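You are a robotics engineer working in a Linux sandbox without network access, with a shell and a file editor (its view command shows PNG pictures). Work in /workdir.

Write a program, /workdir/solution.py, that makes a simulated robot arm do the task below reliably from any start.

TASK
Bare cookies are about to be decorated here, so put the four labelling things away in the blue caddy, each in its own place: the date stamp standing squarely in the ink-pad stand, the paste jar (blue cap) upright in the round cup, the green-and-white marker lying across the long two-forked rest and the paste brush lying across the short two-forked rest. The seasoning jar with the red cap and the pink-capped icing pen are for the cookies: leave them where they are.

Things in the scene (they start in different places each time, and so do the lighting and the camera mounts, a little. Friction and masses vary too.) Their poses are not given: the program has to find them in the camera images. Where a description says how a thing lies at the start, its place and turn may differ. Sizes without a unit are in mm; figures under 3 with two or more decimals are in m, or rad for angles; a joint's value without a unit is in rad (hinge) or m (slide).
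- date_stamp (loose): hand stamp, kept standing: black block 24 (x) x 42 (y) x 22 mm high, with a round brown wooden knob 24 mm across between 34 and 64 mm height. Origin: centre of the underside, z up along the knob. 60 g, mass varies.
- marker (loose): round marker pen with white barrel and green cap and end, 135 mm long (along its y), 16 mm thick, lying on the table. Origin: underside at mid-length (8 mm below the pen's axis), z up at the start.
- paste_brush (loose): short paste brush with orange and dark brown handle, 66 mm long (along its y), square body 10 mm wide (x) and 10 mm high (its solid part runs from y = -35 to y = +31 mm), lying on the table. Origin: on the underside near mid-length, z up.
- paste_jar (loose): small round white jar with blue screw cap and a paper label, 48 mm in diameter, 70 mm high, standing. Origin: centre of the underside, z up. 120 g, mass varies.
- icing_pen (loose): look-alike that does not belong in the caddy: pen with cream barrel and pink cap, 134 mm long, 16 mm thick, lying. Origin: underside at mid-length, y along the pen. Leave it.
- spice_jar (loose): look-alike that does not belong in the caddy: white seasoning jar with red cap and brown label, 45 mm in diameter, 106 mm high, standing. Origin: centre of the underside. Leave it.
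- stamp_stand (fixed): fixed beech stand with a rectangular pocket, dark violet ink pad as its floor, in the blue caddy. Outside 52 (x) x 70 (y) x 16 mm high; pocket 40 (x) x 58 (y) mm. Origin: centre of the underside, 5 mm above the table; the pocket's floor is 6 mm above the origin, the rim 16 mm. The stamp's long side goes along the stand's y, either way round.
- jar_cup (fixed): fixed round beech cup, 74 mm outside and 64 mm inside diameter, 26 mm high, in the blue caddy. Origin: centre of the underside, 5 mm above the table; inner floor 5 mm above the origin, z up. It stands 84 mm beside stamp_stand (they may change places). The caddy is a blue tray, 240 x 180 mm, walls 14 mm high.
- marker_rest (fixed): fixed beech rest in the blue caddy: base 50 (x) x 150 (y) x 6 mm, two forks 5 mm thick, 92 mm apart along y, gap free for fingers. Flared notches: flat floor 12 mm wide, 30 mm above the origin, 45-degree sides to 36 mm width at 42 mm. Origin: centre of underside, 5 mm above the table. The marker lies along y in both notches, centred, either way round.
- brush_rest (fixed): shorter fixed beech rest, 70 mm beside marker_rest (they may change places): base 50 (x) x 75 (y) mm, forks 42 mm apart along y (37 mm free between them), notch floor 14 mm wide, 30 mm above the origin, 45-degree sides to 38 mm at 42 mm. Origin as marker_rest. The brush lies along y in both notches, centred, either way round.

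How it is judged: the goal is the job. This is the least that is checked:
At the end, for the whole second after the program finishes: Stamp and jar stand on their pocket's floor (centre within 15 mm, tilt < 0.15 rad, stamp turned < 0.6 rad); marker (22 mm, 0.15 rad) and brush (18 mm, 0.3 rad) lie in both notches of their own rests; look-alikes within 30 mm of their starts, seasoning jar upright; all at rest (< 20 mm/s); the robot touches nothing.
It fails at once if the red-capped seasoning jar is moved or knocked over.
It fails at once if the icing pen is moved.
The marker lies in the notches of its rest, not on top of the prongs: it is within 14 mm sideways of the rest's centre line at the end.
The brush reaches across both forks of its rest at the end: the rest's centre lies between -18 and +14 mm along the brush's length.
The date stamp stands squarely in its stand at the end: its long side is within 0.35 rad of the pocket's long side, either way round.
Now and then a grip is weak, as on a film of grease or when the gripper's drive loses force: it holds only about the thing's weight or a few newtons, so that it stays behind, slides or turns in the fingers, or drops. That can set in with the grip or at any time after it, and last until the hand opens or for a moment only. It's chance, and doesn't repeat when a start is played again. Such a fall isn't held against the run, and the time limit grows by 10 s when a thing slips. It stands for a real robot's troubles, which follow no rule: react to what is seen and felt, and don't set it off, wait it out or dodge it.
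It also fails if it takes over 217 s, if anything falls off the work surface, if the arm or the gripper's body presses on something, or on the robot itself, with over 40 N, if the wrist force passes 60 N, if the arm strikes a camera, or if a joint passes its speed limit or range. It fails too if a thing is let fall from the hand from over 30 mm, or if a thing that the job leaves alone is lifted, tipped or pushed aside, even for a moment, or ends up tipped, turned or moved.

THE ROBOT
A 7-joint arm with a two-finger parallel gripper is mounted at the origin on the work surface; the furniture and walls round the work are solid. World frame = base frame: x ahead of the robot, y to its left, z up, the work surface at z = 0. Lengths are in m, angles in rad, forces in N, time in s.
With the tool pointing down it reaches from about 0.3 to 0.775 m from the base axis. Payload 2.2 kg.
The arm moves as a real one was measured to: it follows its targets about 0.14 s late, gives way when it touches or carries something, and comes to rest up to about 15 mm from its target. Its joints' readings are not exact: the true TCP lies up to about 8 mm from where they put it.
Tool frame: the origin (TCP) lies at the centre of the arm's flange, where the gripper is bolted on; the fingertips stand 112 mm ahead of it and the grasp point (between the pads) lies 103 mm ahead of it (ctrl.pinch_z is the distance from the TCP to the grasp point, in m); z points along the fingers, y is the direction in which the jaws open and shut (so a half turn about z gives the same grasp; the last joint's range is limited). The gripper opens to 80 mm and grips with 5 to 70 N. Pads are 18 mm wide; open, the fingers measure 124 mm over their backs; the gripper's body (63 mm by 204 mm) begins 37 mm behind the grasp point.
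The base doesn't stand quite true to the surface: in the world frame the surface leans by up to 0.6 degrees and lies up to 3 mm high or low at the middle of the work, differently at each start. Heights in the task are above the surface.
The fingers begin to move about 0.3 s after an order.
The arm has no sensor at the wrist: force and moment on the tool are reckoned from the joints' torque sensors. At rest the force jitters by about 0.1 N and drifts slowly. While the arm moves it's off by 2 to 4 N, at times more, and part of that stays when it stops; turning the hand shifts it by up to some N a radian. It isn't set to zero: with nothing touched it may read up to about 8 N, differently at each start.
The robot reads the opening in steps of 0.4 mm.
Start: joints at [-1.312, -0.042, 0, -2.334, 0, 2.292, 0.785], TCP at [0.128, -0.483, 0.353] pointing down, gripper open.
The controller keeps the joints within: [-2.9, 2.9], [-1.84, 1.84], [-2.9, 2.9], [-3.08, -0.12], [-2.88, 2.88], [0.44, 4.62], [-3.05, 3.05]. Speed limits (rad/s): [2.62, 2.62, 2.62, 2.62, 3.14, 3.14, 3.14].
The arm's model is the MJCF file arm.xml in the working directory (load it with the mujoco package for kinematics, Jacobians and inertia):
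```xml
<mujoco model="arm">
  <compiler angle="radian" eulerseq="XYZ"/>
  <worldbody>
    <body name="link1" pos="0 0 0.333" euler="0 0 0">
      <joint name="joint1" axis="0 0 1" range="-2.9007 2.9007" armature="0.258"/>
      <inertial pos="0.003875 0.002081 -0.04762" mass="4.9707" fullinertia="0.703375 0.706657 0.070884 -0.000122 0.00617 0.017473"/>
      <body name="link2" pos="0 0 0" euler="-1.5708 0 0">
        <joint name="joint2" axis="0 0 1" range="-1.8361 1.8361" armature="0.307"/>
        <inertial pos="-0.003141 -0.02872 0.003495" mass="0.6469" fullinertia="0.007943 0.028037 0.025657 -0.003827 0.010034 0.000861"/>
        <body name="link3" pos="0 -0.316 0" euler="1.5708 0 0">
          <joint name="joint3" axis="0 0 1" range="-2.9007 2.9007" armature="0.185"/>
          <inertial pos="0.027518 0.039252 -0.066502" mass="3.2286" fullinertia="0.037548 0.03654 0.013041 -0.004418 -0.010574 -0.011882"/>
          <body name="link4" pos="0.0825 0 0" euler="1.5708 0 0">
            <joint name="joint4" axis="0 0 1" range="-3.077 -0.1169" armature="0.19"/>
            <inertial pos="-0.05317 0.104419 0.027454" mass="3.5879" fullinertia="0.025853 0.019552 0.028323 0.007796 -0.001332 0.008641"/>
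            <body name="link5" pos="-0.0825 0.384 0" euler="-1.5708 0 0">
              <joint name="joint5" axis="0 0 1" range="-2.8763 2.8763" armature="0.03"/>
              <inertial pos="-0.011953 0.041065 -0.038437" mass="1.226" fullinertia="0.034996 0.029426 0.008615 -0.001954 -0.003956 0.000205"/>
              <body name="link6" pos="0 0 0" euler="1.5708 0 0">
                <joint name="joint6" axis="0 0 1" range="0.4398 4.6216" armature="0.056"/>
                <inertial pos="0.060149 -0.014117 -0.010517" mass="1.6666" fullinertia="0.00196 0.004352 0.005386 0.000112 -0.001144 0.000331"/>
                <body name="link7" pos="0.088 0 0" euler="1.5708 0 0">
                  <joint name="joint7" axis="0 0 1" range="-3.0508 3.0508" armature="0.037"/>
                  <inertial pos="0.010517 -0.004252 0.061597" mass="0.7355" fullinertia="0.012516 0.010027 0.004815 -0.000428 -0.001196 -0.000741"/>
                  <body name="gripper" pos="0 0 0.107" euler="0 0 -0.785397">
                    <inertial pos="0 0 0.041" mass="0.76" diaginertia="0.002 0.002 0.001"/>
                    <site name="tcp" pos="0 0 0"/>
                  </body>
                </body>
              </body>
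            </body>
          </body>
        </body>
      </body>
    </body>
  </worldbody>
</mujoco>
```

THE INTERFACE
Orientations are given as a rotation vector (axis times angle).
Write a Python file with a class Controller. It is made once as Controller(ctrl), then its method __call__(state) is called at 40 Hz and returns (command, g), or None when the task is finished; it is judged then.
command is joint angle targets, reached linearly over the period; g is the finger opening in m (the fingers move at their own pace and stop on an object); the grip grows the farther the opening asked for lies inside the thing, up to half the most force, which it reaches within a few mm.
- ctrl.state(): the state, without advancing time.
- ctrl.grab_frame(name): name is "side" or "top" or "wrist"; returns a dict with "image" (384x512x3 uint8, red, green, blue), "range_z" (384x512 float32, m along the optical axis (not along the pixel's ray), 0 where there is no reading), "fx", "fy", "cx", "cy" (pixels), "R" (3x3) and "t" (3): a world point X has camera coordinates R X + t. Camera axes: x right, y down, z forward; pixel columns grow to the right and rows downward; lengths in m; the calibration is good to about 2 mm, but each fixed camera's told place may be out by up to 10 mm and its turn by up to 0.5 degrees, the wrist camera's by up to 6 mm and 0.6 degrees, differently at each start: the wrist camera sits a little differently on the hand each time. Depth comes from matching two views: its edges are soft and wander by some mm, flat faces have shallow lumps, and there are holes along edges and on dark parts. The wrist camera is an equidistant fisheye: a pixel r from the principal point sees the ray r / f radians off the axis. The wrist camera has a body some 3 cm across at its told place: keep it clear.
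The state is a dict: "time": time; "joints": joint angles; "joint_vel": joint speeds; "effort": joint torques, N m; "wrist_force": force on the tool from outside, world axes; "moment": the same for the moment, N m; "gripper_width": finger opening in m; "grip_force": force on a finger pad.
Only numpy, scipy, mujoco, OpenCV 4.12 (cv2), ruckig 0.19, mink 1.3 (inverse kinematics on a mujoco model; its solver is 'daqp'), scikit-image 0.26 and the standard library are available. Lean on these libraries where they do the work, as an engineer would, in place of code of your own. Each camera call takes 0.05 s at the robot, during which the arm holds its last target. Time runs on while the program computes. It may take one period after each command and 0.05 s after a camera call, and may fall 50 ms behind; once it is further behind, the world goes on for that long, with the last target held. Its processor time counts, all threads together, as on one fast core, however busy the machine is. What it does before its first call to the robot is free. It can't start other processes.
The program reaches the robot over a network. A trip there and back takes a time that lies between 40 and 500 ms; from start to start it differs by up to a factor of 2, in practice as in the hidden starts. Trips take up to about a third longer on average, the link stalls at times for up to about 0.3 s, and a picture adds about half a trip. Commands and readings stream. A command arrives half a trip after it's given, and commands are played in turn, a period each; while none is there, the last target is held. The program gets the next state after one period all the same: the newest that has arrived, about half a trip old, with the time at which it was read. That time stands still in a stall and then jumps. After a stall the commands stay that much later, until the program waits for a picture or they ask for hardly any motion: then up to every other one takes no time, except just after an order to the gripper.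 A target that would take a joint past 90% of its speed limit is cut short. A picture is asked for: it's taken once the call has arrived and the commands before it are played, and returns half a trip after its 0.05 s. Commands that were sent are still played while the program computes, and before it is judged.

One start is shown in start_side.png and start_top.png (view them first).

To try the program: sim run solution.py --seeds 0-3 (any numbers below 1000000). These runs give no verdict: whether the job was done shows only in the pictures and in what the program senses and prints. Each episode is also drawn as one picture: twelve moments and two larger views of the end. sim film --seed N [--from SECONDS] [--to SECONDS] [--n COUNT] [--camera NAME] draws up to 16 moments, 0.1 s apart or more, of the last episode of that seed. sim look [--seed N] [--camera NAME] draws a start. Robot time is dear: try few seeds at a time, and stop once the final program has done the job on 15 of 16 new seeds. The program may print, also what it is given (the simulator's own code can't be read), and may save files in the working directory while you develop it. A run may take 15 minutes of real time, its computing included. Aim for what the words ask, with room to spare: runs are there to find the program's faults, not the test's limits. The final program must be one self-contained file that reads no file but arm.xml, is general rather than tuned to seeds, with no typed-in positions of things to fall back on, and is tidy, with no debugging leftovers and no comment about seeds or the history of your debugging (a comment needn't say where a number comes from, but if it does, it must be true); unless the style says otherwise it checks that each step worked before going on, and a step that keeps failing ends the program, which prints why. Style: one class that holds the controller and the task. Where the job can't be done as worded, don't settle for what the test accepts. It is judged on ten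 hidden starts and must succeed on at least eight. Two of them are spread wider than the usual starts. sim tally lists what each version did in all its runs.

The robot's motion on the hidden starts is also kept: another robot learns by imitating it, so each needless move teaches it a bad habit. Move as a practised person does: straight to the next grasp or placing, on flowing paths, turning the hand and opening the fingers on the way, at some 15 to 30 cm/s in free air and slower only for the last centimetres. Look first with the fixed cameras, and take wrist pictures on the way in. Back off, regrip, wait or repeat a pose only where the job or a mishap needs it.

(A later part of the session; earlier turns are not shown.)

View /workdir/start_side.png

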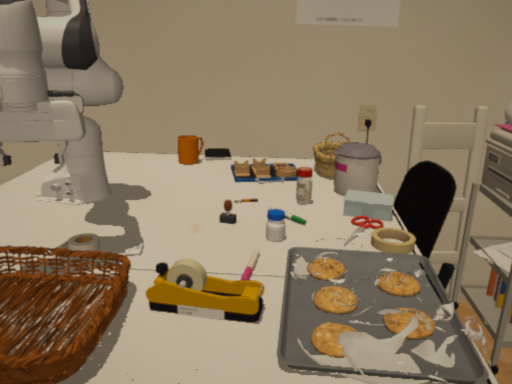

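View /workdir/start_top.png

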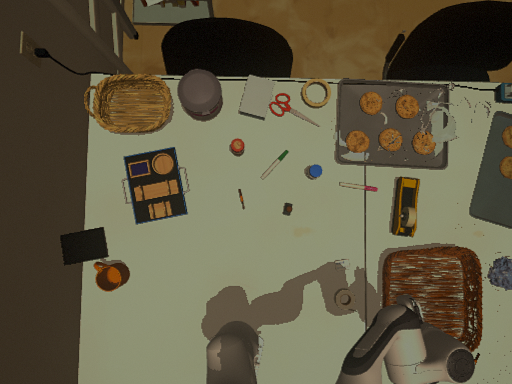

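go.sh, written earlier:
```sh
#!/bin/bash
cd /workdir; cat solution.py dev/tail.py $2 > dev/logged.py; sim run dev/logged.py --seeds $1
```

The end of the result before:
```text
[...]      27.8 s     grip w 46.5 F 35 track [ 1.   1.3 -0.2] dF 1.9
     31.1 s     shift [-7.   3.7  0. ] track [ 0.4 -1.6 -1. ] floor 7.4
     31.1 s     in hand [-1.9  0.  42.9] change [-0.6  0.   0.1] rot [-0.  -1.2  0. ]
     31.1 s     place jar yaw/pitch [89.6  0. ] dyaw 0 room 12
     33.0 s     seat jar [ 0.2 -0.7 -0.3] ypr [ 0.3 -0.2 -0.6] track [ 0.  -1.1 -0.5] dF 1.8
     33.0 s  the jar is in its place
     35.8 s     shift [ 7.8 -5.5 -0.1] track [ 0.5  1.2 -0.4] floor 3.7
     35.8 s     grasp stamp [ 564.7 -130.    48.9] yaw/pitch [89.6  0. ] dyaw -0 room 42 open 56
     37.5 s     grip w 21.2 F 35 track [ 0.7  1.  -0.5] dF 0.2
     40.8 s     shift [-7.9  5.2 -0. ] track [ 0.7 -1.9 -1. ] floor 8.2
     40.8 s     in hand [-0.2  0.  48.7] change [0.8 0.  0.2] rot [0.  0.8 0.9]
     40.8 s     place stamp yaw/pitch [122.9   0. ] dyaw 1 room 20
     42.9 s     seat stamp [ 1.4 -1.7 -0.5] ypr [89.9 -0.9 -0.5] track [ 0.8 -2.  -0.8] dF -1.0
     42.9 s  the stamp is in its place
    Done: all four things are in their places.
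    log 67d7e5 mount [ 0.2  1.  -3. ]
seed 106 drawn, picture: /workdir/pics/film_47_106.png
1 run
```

```bash
cd /workdir; python dev/show.py 50c0b2; python - <<'E'
import cv2; a=cv2.imread('/workdir/pics/a.png'); cv2.imwrite('/workdir/pics/c.png',a[:768])
E
python dev/show.py 67d7e5;  python - <<'E'
import cv2,numpy as np; a=cv2.imread('/workdir/pics/a.png'); cv2.imwrite('/workdir/pics/c.png',np.vstack([cv2.imread('/workdir/pics/c.png'),a[:768]]))
E
```

View /workdir/pics/c.png

View /workdir/pics/b.png

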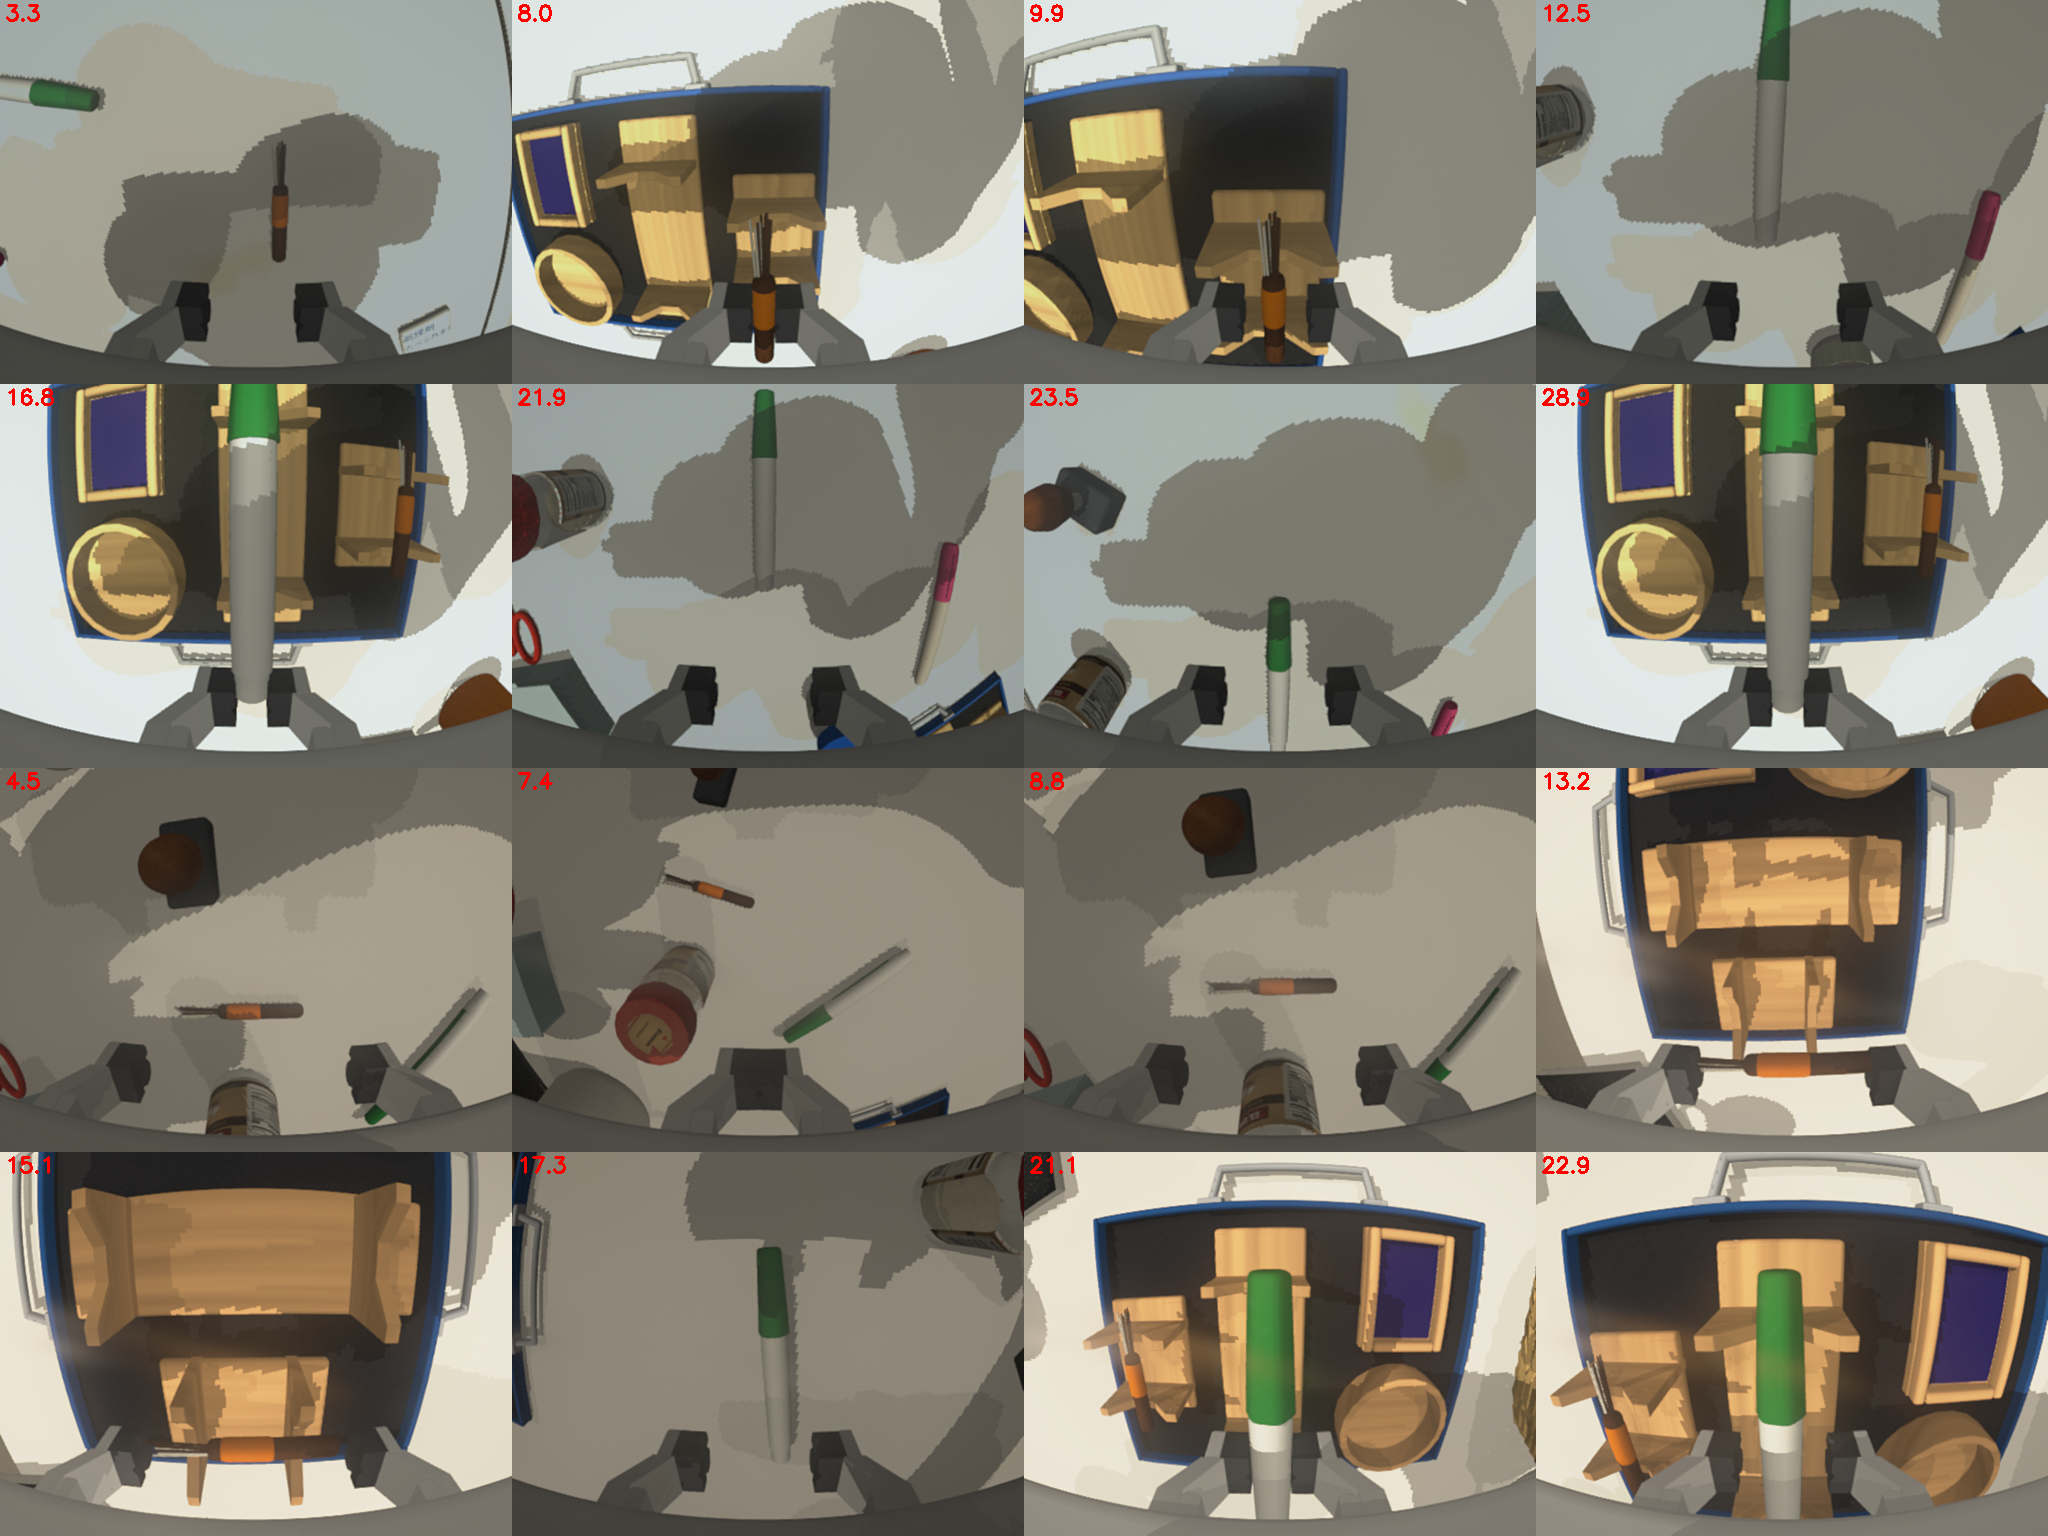

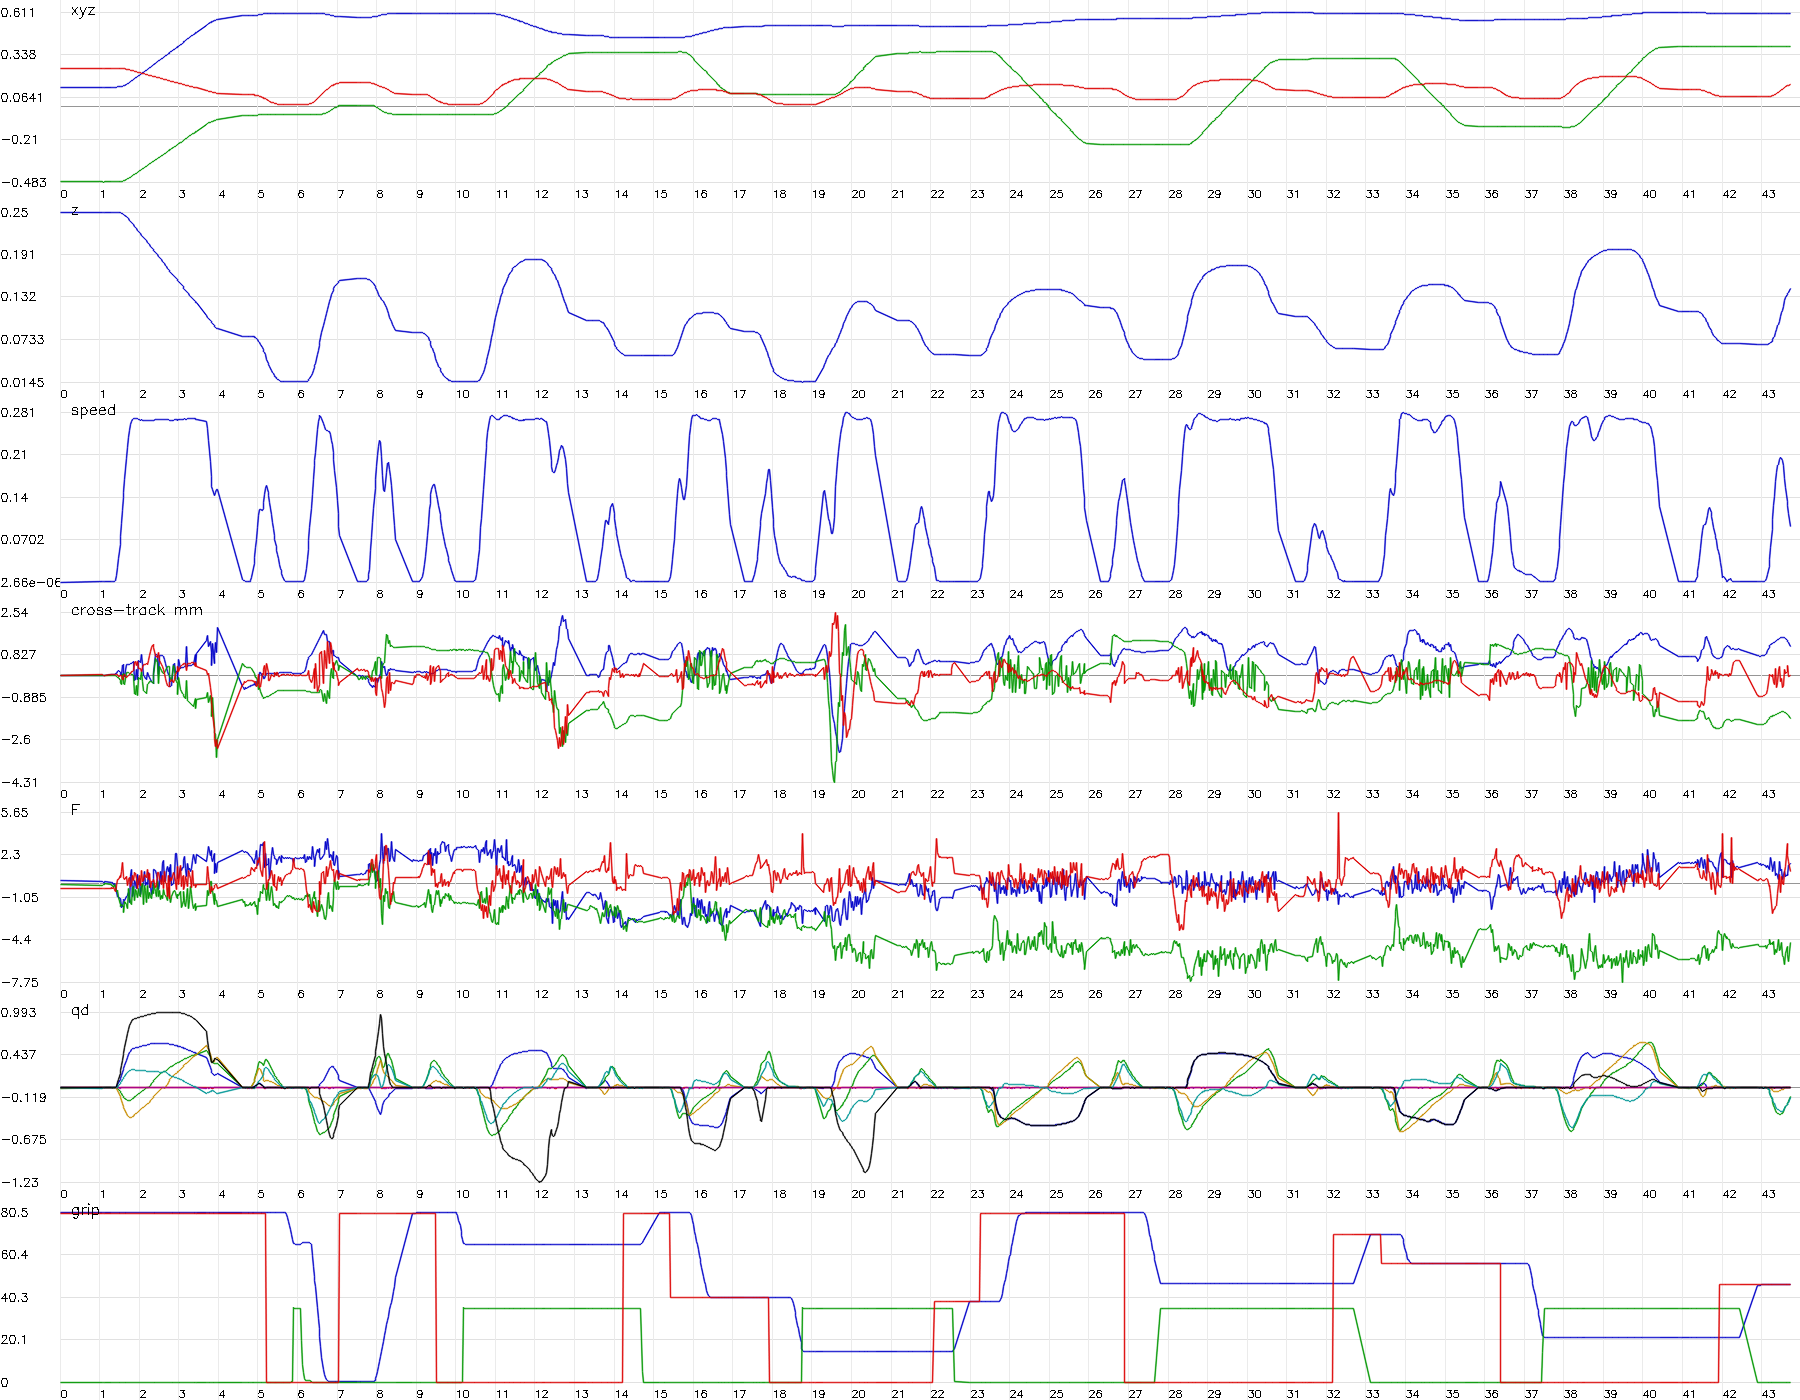

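```bash
cd /workdir; cat > dev/id2.py <<'E'
from replay import *
import glob
X=[];Y=[];W=[]
for p in glob.glob('logs/*.pkl'):
    log,fr,ev=pickle.load(open(p,'rb'))
    for f in fr[2:]:
        k=f['k']
        if k<1 or k>=len(log): continue
        l=log[k-1]; q=f['state']['joints']
        if S.hand_frame(l[3])[0][2]<.07: continue
        d.qpos[:]=q; mujoco.mj_forward(m,d); J=np.zeros((6,7)); mujoco.mj_jacSite(m,d,J[:3],J[3:],0)
        X.append(l[5]); Y.append((S.JOINT_SPRING+J.T@S.TOOL_SPRING@J)@(l[4]-q))
X=np.array(X);Y=np.array(Y)
for j in range(7): print(j+1,[ (int(k.sum()),round(float(Y[k,j].mean()),2),round(float(Y[k,j].std()),2)) for k in (X[:,j]>.95,X[:,j]<-.95,abs(X[:,j])<=.95) if k.any()])
E
python dev/id2.py
```

```text
1 [(43, 0.33, 0.28), (28, -0.38, 0.15), (1, -0.09, 0.0)]
2 [(64, -0.05, 0.13), (8, -0.04, 0.12)]
3 [(72, 0.05, 0.31)]
4 [(57, 0.07, 0.13), (7, -0.05, 0.1), (8, -0.1, 0.18)]
5 [(7, 0.55, 0.03), (11, -0.58, 0.01), (54, -0.01, 0.08)]
6 [(51, -0.03, 0.04), (16, 0.02, 0.05), (5, 0.0, 0.05)]
7 [(36, -0.02, 0.01), (32, 0.01, 0.01), (4, 0.02, 0.05)]
```

```bash
cd /workdir; python - <<'E'
import sys; sys.path.insert(0,'dev'); from ed import Ed
r=Ed()
r('[0.62, 1.5, 0.5, 0.76, 0.5, 0.5, 0.4]','[0.92, 1.5, 0.6, 0.8, 1.05, 0.48, 0.4]')
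r.between('''        """Fix a bar's position along''','        return position + slide','''        """Fix a bar's position along its axis by those of its ends that the wrist camera can see."""
        position, axis = pose[0], pose[1][:, 0]
        local = to_local(points, pose)
        on = (np.hypot(local[:, 1], local[:, 2]) < bar.width / 2 + 0.002) & (abs(local[:, 0]) < bar.length * 0.8)
        ends = np.sort(local[on, 0])[[2, -3]]
        slides = ends - np.array([-0.5, 0.5]) * bar.length
        x, _, z = (to_local(position + ends[:, None] * axis, hand) - self.mount[0]).T
        bearing = np.arctan2(-x, z)
        seen = (bearing > VIEW_SPAN[0]) & (bearing < VIEW_SPAN[1])
        if np.ptp(slides) < 0.006:
            slide = slides.mean()
        elif seen.all():
            slide = slides[int(bearing[1] < bearing[0] + 0.2)]
        else:
            slide = slides @ seen
''')
r('''    @staticmethod
    def centre_bar(bar,''','''    def centre_bar(self, bar,''')
r('''PAD_HALF = 0.0088
''','''PAD_HALF = 0.0088
VIEW_SPAN = (-0.2, 0.78)    # the wrist camera's clear view, from straight ahead towards the fingers
''')
r('''        look[4] = np.clip''','''        look[2] += 0.9 * np.linalg.norm((look[:3] - thing.pose[0])[:2])
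        look[4] = np.clip''')
E
cat > dev/fault.py <<'E'

_Logged=Controller
class Controller(_Logged):
    """Test only: let things go at chosen points of the carry. FAULTS: name -> [(metres left to the seat, seconds, extra opening)]"""
    _until=0; _n=0
    def __call__(s,st):
        r=super().__call__(st); s._n+=1
        if r is None: return r
        if s.held and FAULTS.get(s.held.name) and s._n>s._until:
            left,dur,extra=FAULTS[s.held.name][0]
            if np.linalg.norm((to_world(s.caddy.seats[s.held.name],s.caddy.pose)-s.pose[:3])[:2])<left:
                FAULTS[s.held.name].pop(0); s._until=s._n+int(dur*40); s._g=st['gripper_width']+extra; s.say(f'   INJECT {s.held.name} at {s.pose[:3]*1000}')
        return (r[0],s._g) if s._n<s._until else r
E
(cat dev/fault.py; echo "FAULTS={'marker':[(.35,.3,.006)],'brush':[(.06,.3,.006)],'stamp':[(.3,.3,.006)],'jar':[(.28,.3,.006)]}") > dev/f1.py
sed -i 's/ yaw\/pitch/ y\/p/g' dev/tail.py
dev/go.sh 103; dev/go.sh 119 dev/f1.py
```

```text
seed 103: ran (41.18 s, 1.82 s of it while the program computed)
  peaks (forces smoothed over 0.04 s; joint_speed as a share of its limit): {'wrist_N': 2.54, 'joint_speed': 0.43}
  printed:
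      3.7 s     shift [  7.8 -18.   -0.4] track [1.1 1.1 0.3] floor 0.4
      3.7 s     grasp brush [ 422.5 -264.4   10.3] y/p [-13.5   0. ] dyaw 0 room 44 open 34
      5.2 s     grip w 9.2 F 35 track [1.3 0.6 0.3] dF -0.5
      8.5 s     shift [-7.2  7.3  0.2] track [-0.1 -0.4  0.4] floor 0.9
      8.5 s     in hand [-3.1  0.   6.2] change [-2.   0.   0.2] rot [-0.   1.1  0. ]
      8.5 s     place brush y/p [-79.   0.] dyaw 1 room 7
     10.4 s     seat brush [ 0.1 -4.  -1. ] ypr [89.6  0.  -0. ] track [ 0.2 -0.4  0.6] dF -0.0
     10.4 s  the brush is in its place
     13.3 s     shift [ 4.2 -3.6 -0. ] track [ 0.1  0.5 -0.4] floor 1.7
     13.3 s     grasp marker [572.7 -65.6  10.3] y/p [-118.7    0. ] dyaw 0 room 21 open 40
     16.2 s     grip w 12.1 F 35 track [0.3 0.4 0. ] dF -0.0
     19.1 s     shift [-3.6  3.5 -0.1] track [-0.   0.   0.6] floor 1.9
     19.1 s     in hand [63.4 -0.   2.5] change [ 0.8 -0.   0.1] rot [-0. -0. -0.]
     19.1 s     place marker y/p [-78.9   0. ] dyaw 0 room 6
     20.9 s     seat marker [-0.1 -1.  -0.7] ypr [-89.7  -0.3   0. ] track [ 0.2 -1.   0.1] dF -0.1
     20.9 s  the marker is in its place
     24.4 s     shift [ 3.4 -6.2 -0.3] track [ 0.1  0.7 -0.9] floor 2.7
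     24.4 s     grasp stamp [ 579.2 -289.3   48.7] y/p [-78.9   0. ] dyaw 0 room 32 open 56
     25.9 s     grip w 21.6 F 35 track [ 0.2  0.8 -0.6] dF 0.2
     29.0 s     shift [-3.  -0.2  0.1] track [-0.2 -0.6 -0.7] floor 2.8
     29.0 s     in hand [ 1.4 -0.  48.6] change [ 0.7 -0.   0.2] rot [0.  0.9 1.3]
     29.0 s     place stamp y/p [-97.8   0. ] dyaw 1 room 55
     30.9 s     seat stamp [ 0.9 -0.2 -0.6] ypr [89.5  0.1 -0.9] track [-0.  -0.8 -0.4] dF -0.9
     30.9 s  the stamp is in its place
     32.8 s     shift [-0.3  1.8  0. ] track [-0.1 -0.4 -0.6] floor 2.3
     32.8 s     grasp jar [573.   64.5  43. ] y/p [-97.8   0. ] dyaw 0 room 85 open 80
     34.3 s     grip w 46.5 F 35 track [ 0.  -0.1 -0.1] dF 1.3
     36.5 s     shift [ 0.8 -0.3 -0.1] track [ 0.  -1.  -0.5] floor 2.9
     36.5 s     in hand [-1.  -0.  43.2] change [-0.9 -0.   0.3] rot [ 0.  -1.5 -0. ]
     36.5 s     place jar y/p [-82.8   0. ] dyaw 0 room 12
     38.3 s     seat jar [ 0.6 -1.2 -0.1] ypr [ 3.8 -0.8  1.9] track [ 0.3 -1.7 -0.4] dF 0.8
     38.3 s  the jar is in its place
    Done: all four things are in their places.
    log 50c0b2 mount [-2.7  2.7 -1. ]
seed 103 drawn, picture: /workdir/pics/film_48_103.png
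1 run
seed 119: ran (64.13 s, 3.52 s of it while the program computed)
  peaks (forces smoothed over 0.04 s; joint_speed as a share of its limit): {'wrist_N': 3.2, 'joint_speed': 0.9}
  printed:
    /workdir/dev/logged.py:274: UserWarning: Gimbal lock detected. Setting third angle to zero since it is not possible to uniquely determine all angles.
      yield from self.recover(thing)
      4.2 s     shift [ 8.1 -7.7  0.1] track [1.1 0.8 0.6] floor 1.6
      4.2 s     grasp marker [ 436.9 -139.2   10.4] y/p [84.8  0. ] dyaw -4 room 80 open 40
      5.7 s     grip w 15.0 F 35 track [1.4 0.2 0.7] dF 1.4
      6.3 s     INJECT marker at [434.2 -90.3  88.6]
      7.8 s  the marker slipped from the fingers
      8.6 s     shift [-5.   3.6  0.1] track [ 0.4 -0.   0.8] floor 3.1
      8.9 s     seat marker [  69.  -227.2  -37.3] ypr [-86.6   0.    0. ] track [0.4 0.  1. ] dF -0.6
     12.0 s     shift [  4.8 -10.4   0.1] track [ 0.9  0.7 -0.3] floor 1.9
     12.0 s     grasp stamp [ 465.7 -337.8   49.1] y/p [79.8  0. ] dyaw 0 room 100 open 56
     13.5 s     grip w 21.6 F 35 track [1.2 0.7 0. ] dF -0.5
     15.1 s     INJECT stamp at [520.8 -28.2 135. ]
     16.5 s  the stamp slipped from the fingers
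     17.3 s     shift [-4.5 10.   0.1] track [ 0.6 -0.3 -0.2] floor 4.7
     17.3 s     seat stamp [  -0.6 -194.5  -11.3] ypr [77.7 -1.6 -1.1] track [ 0.6 -0.3 -0.2] dF -1.1
     19.1 s     shift [ 0.5 -0.4  0. ] track [0.7 0.3 0. ] floor 3.3
     19.1 s     seat stamp [  -1.1 -195.7  -11.2] ypr [77.9 -0.2 -0.7] track [0.7 0.3 0. ] dF -0.7
     19.1 s     grasp stamp [534.5  78.4  49. ] y/p [134.6   0. ] dyaw 0 room 64 open 56
     20.9 s     grip w 21.6 F 35 track [ 0.7 -0.4  0.1] dF 0.7
     22.7 s     shift [-0.2  0.8 -0. ] track [ 0.3 -0.4 -0.1] floor 4.7
     22.7 s     in hand [ 1.4  0.  49.2] change [1.  0.  0.1] rot [-0.  -0.   0.6]
     22.7 s     place stamp y/p [147.3   0. ] dyaw 1 room 61
     24.5 s     seat stamp [ 0.8  0.1 -0.1] ypr [90.   0.1 -0.7] track [ 0.2 -0.3 -0.2] dF -0.5
     24.5 s  the stamp is in its place
     27.5 s     shift [ 1.7 -3.5  0.2] track [ 0.3  0.3 -0.8] floor 3.5
     27.5 s     grasp jar [ 638.7 -205.2   43.2] y/p [147.3   0. ] dyaw 0 room 81 open 80
     29.1 s     grip w 46.5 F 35 track [ 0.3  0.2 -0.5] dF 1.3
     30.1 s     INJECT jar at [613.9 -87.3 183.7]
     31.6 s  the jar slipped from the fingers
     32.5 s     shift [-1.8  3.3 -0. ] track [ 0.7 -0.2  0.1] floor 4.1
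     32.9 s     seat jar [-170.3 -268.8   13.8] ypr [-30.3  90.    0. ] track [ 0.7 -0.2  0.2] dF -0.2
     35.5 s     seat jar [-166.  -273.2   13.9] ypr [-32.5  89.5   0.5] track [0.7 0.5 0.5] dF 0.5
     35.5 s     grasp jar [376.8 -81.7  24.4] y/p [137.3 -50. ] dyaw -3 room 100 open 80
     38.2 s     grip w 46.1 F 35 track [ 1.5  0.3 -0.2] dF -0.3
     41.8 s     shift [-0.5 -0.1  0. ] track [0.3 0.1 0.1] floor 3.9
     41.8 s     in hand [30.6  0.  38.4] change [2.3 0.  4.7] rot [ 0.  -0.7  0. ]
     41.8 s     place jar y/p [182.3  39. ] dyaw 0 room 22
     43.6 s     seat jar [ 0.8  0.1 -1.6] ypr [11.7 -2.3  0.6] track [ 1.1  0.1 -0.2] dF 0.7
     43.6 s  the jar is in its place
     46.2 s  the marker is not where it was seen
     47.0 s     seat marker [-108.2 -237.5  -35.2] ypr [134.2  -0.3   0. ] track [0.6 0.1 0.9] dF 1.1
     48.8 s     seat marker [-124.7 -218.7  -35.3] ypr [134.2   0.6  -0. ] track [1.4 0.8 2. ] dF 1.9
     48.8 s     grasp marker [251.2  60.6  10.7] y/p [124.7   0. ] dyaw 0 room 62 open 40
     50.8 s     grip w 15.0 F 35 track [2.6 0.3 0.1] dF 2.9
     52.8 s     shift [-0.5  1.1 -0. ] track [-0.4  0.3 -0.5] floor 3.2
     52.8 s     in hand [ 3.4 -0.   3.2] change [2.2 0.  0.9] rot [-0.4 -0.8 -0. ]
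     52.8 s     place marker y/p [80.2  0. ] dyaw -0 room 15
     54.6 s     seat marker [-4.5  0.4 -1.5] ypr [89.8  0.5  0. ] track [0.1 0.  0.7] dF -0.5
     54.6 s  the marker is in its place
     56.8 s     shift [ 6.6 -8.1 -0.3] track [0.6 0.4 0.7] floor 2.4
     56.8 s     grasp brush [482.5  15.7  10.3] y/p [134.   0.] dyaw 1 room 43 open 34
     58.3 s     grip w 9.2 F 35 track [1.1 0.3 0.7] dF -1.0
     59.3 s     INJECT brush at [484.7 181.  120.7]
     60.5 s     shift [-5.8 12.1 -0. ] track [-1.2  2.1  0.3] floor 3.7
     60.5 s     in hand [ 2.4 -0.  16.8] change [ 1.9  0.  10.5] rot [-58.  -74.9 -57.1]
     60.5 s  the brush sits badly in the fingers
     60.8 s  the brush slipped from the fingers
     61.6 s     shift [-0.1 -4.9  0. ] track [-1.2  2.4  0.2] floor 3.8
     61.6 s     seat brush [ 1.1 -0.9 -0.3] ypr [90.5  0.5  0. ] track [-1.2  2.4  0.2] dF -0.3
    Done: all four things are in their places.
    log fb24be mount [-5.8  1.2 -3.9]
seed 119 drawn, picture: /workdir/pics/film_49_119.png
1 run
```

View /workdir/pics/film_49_119.png

```bash
cd /workdir; python dev/show.py fb24be
```

View /workdir/pics/a.png

View /workdir/pics/b.png

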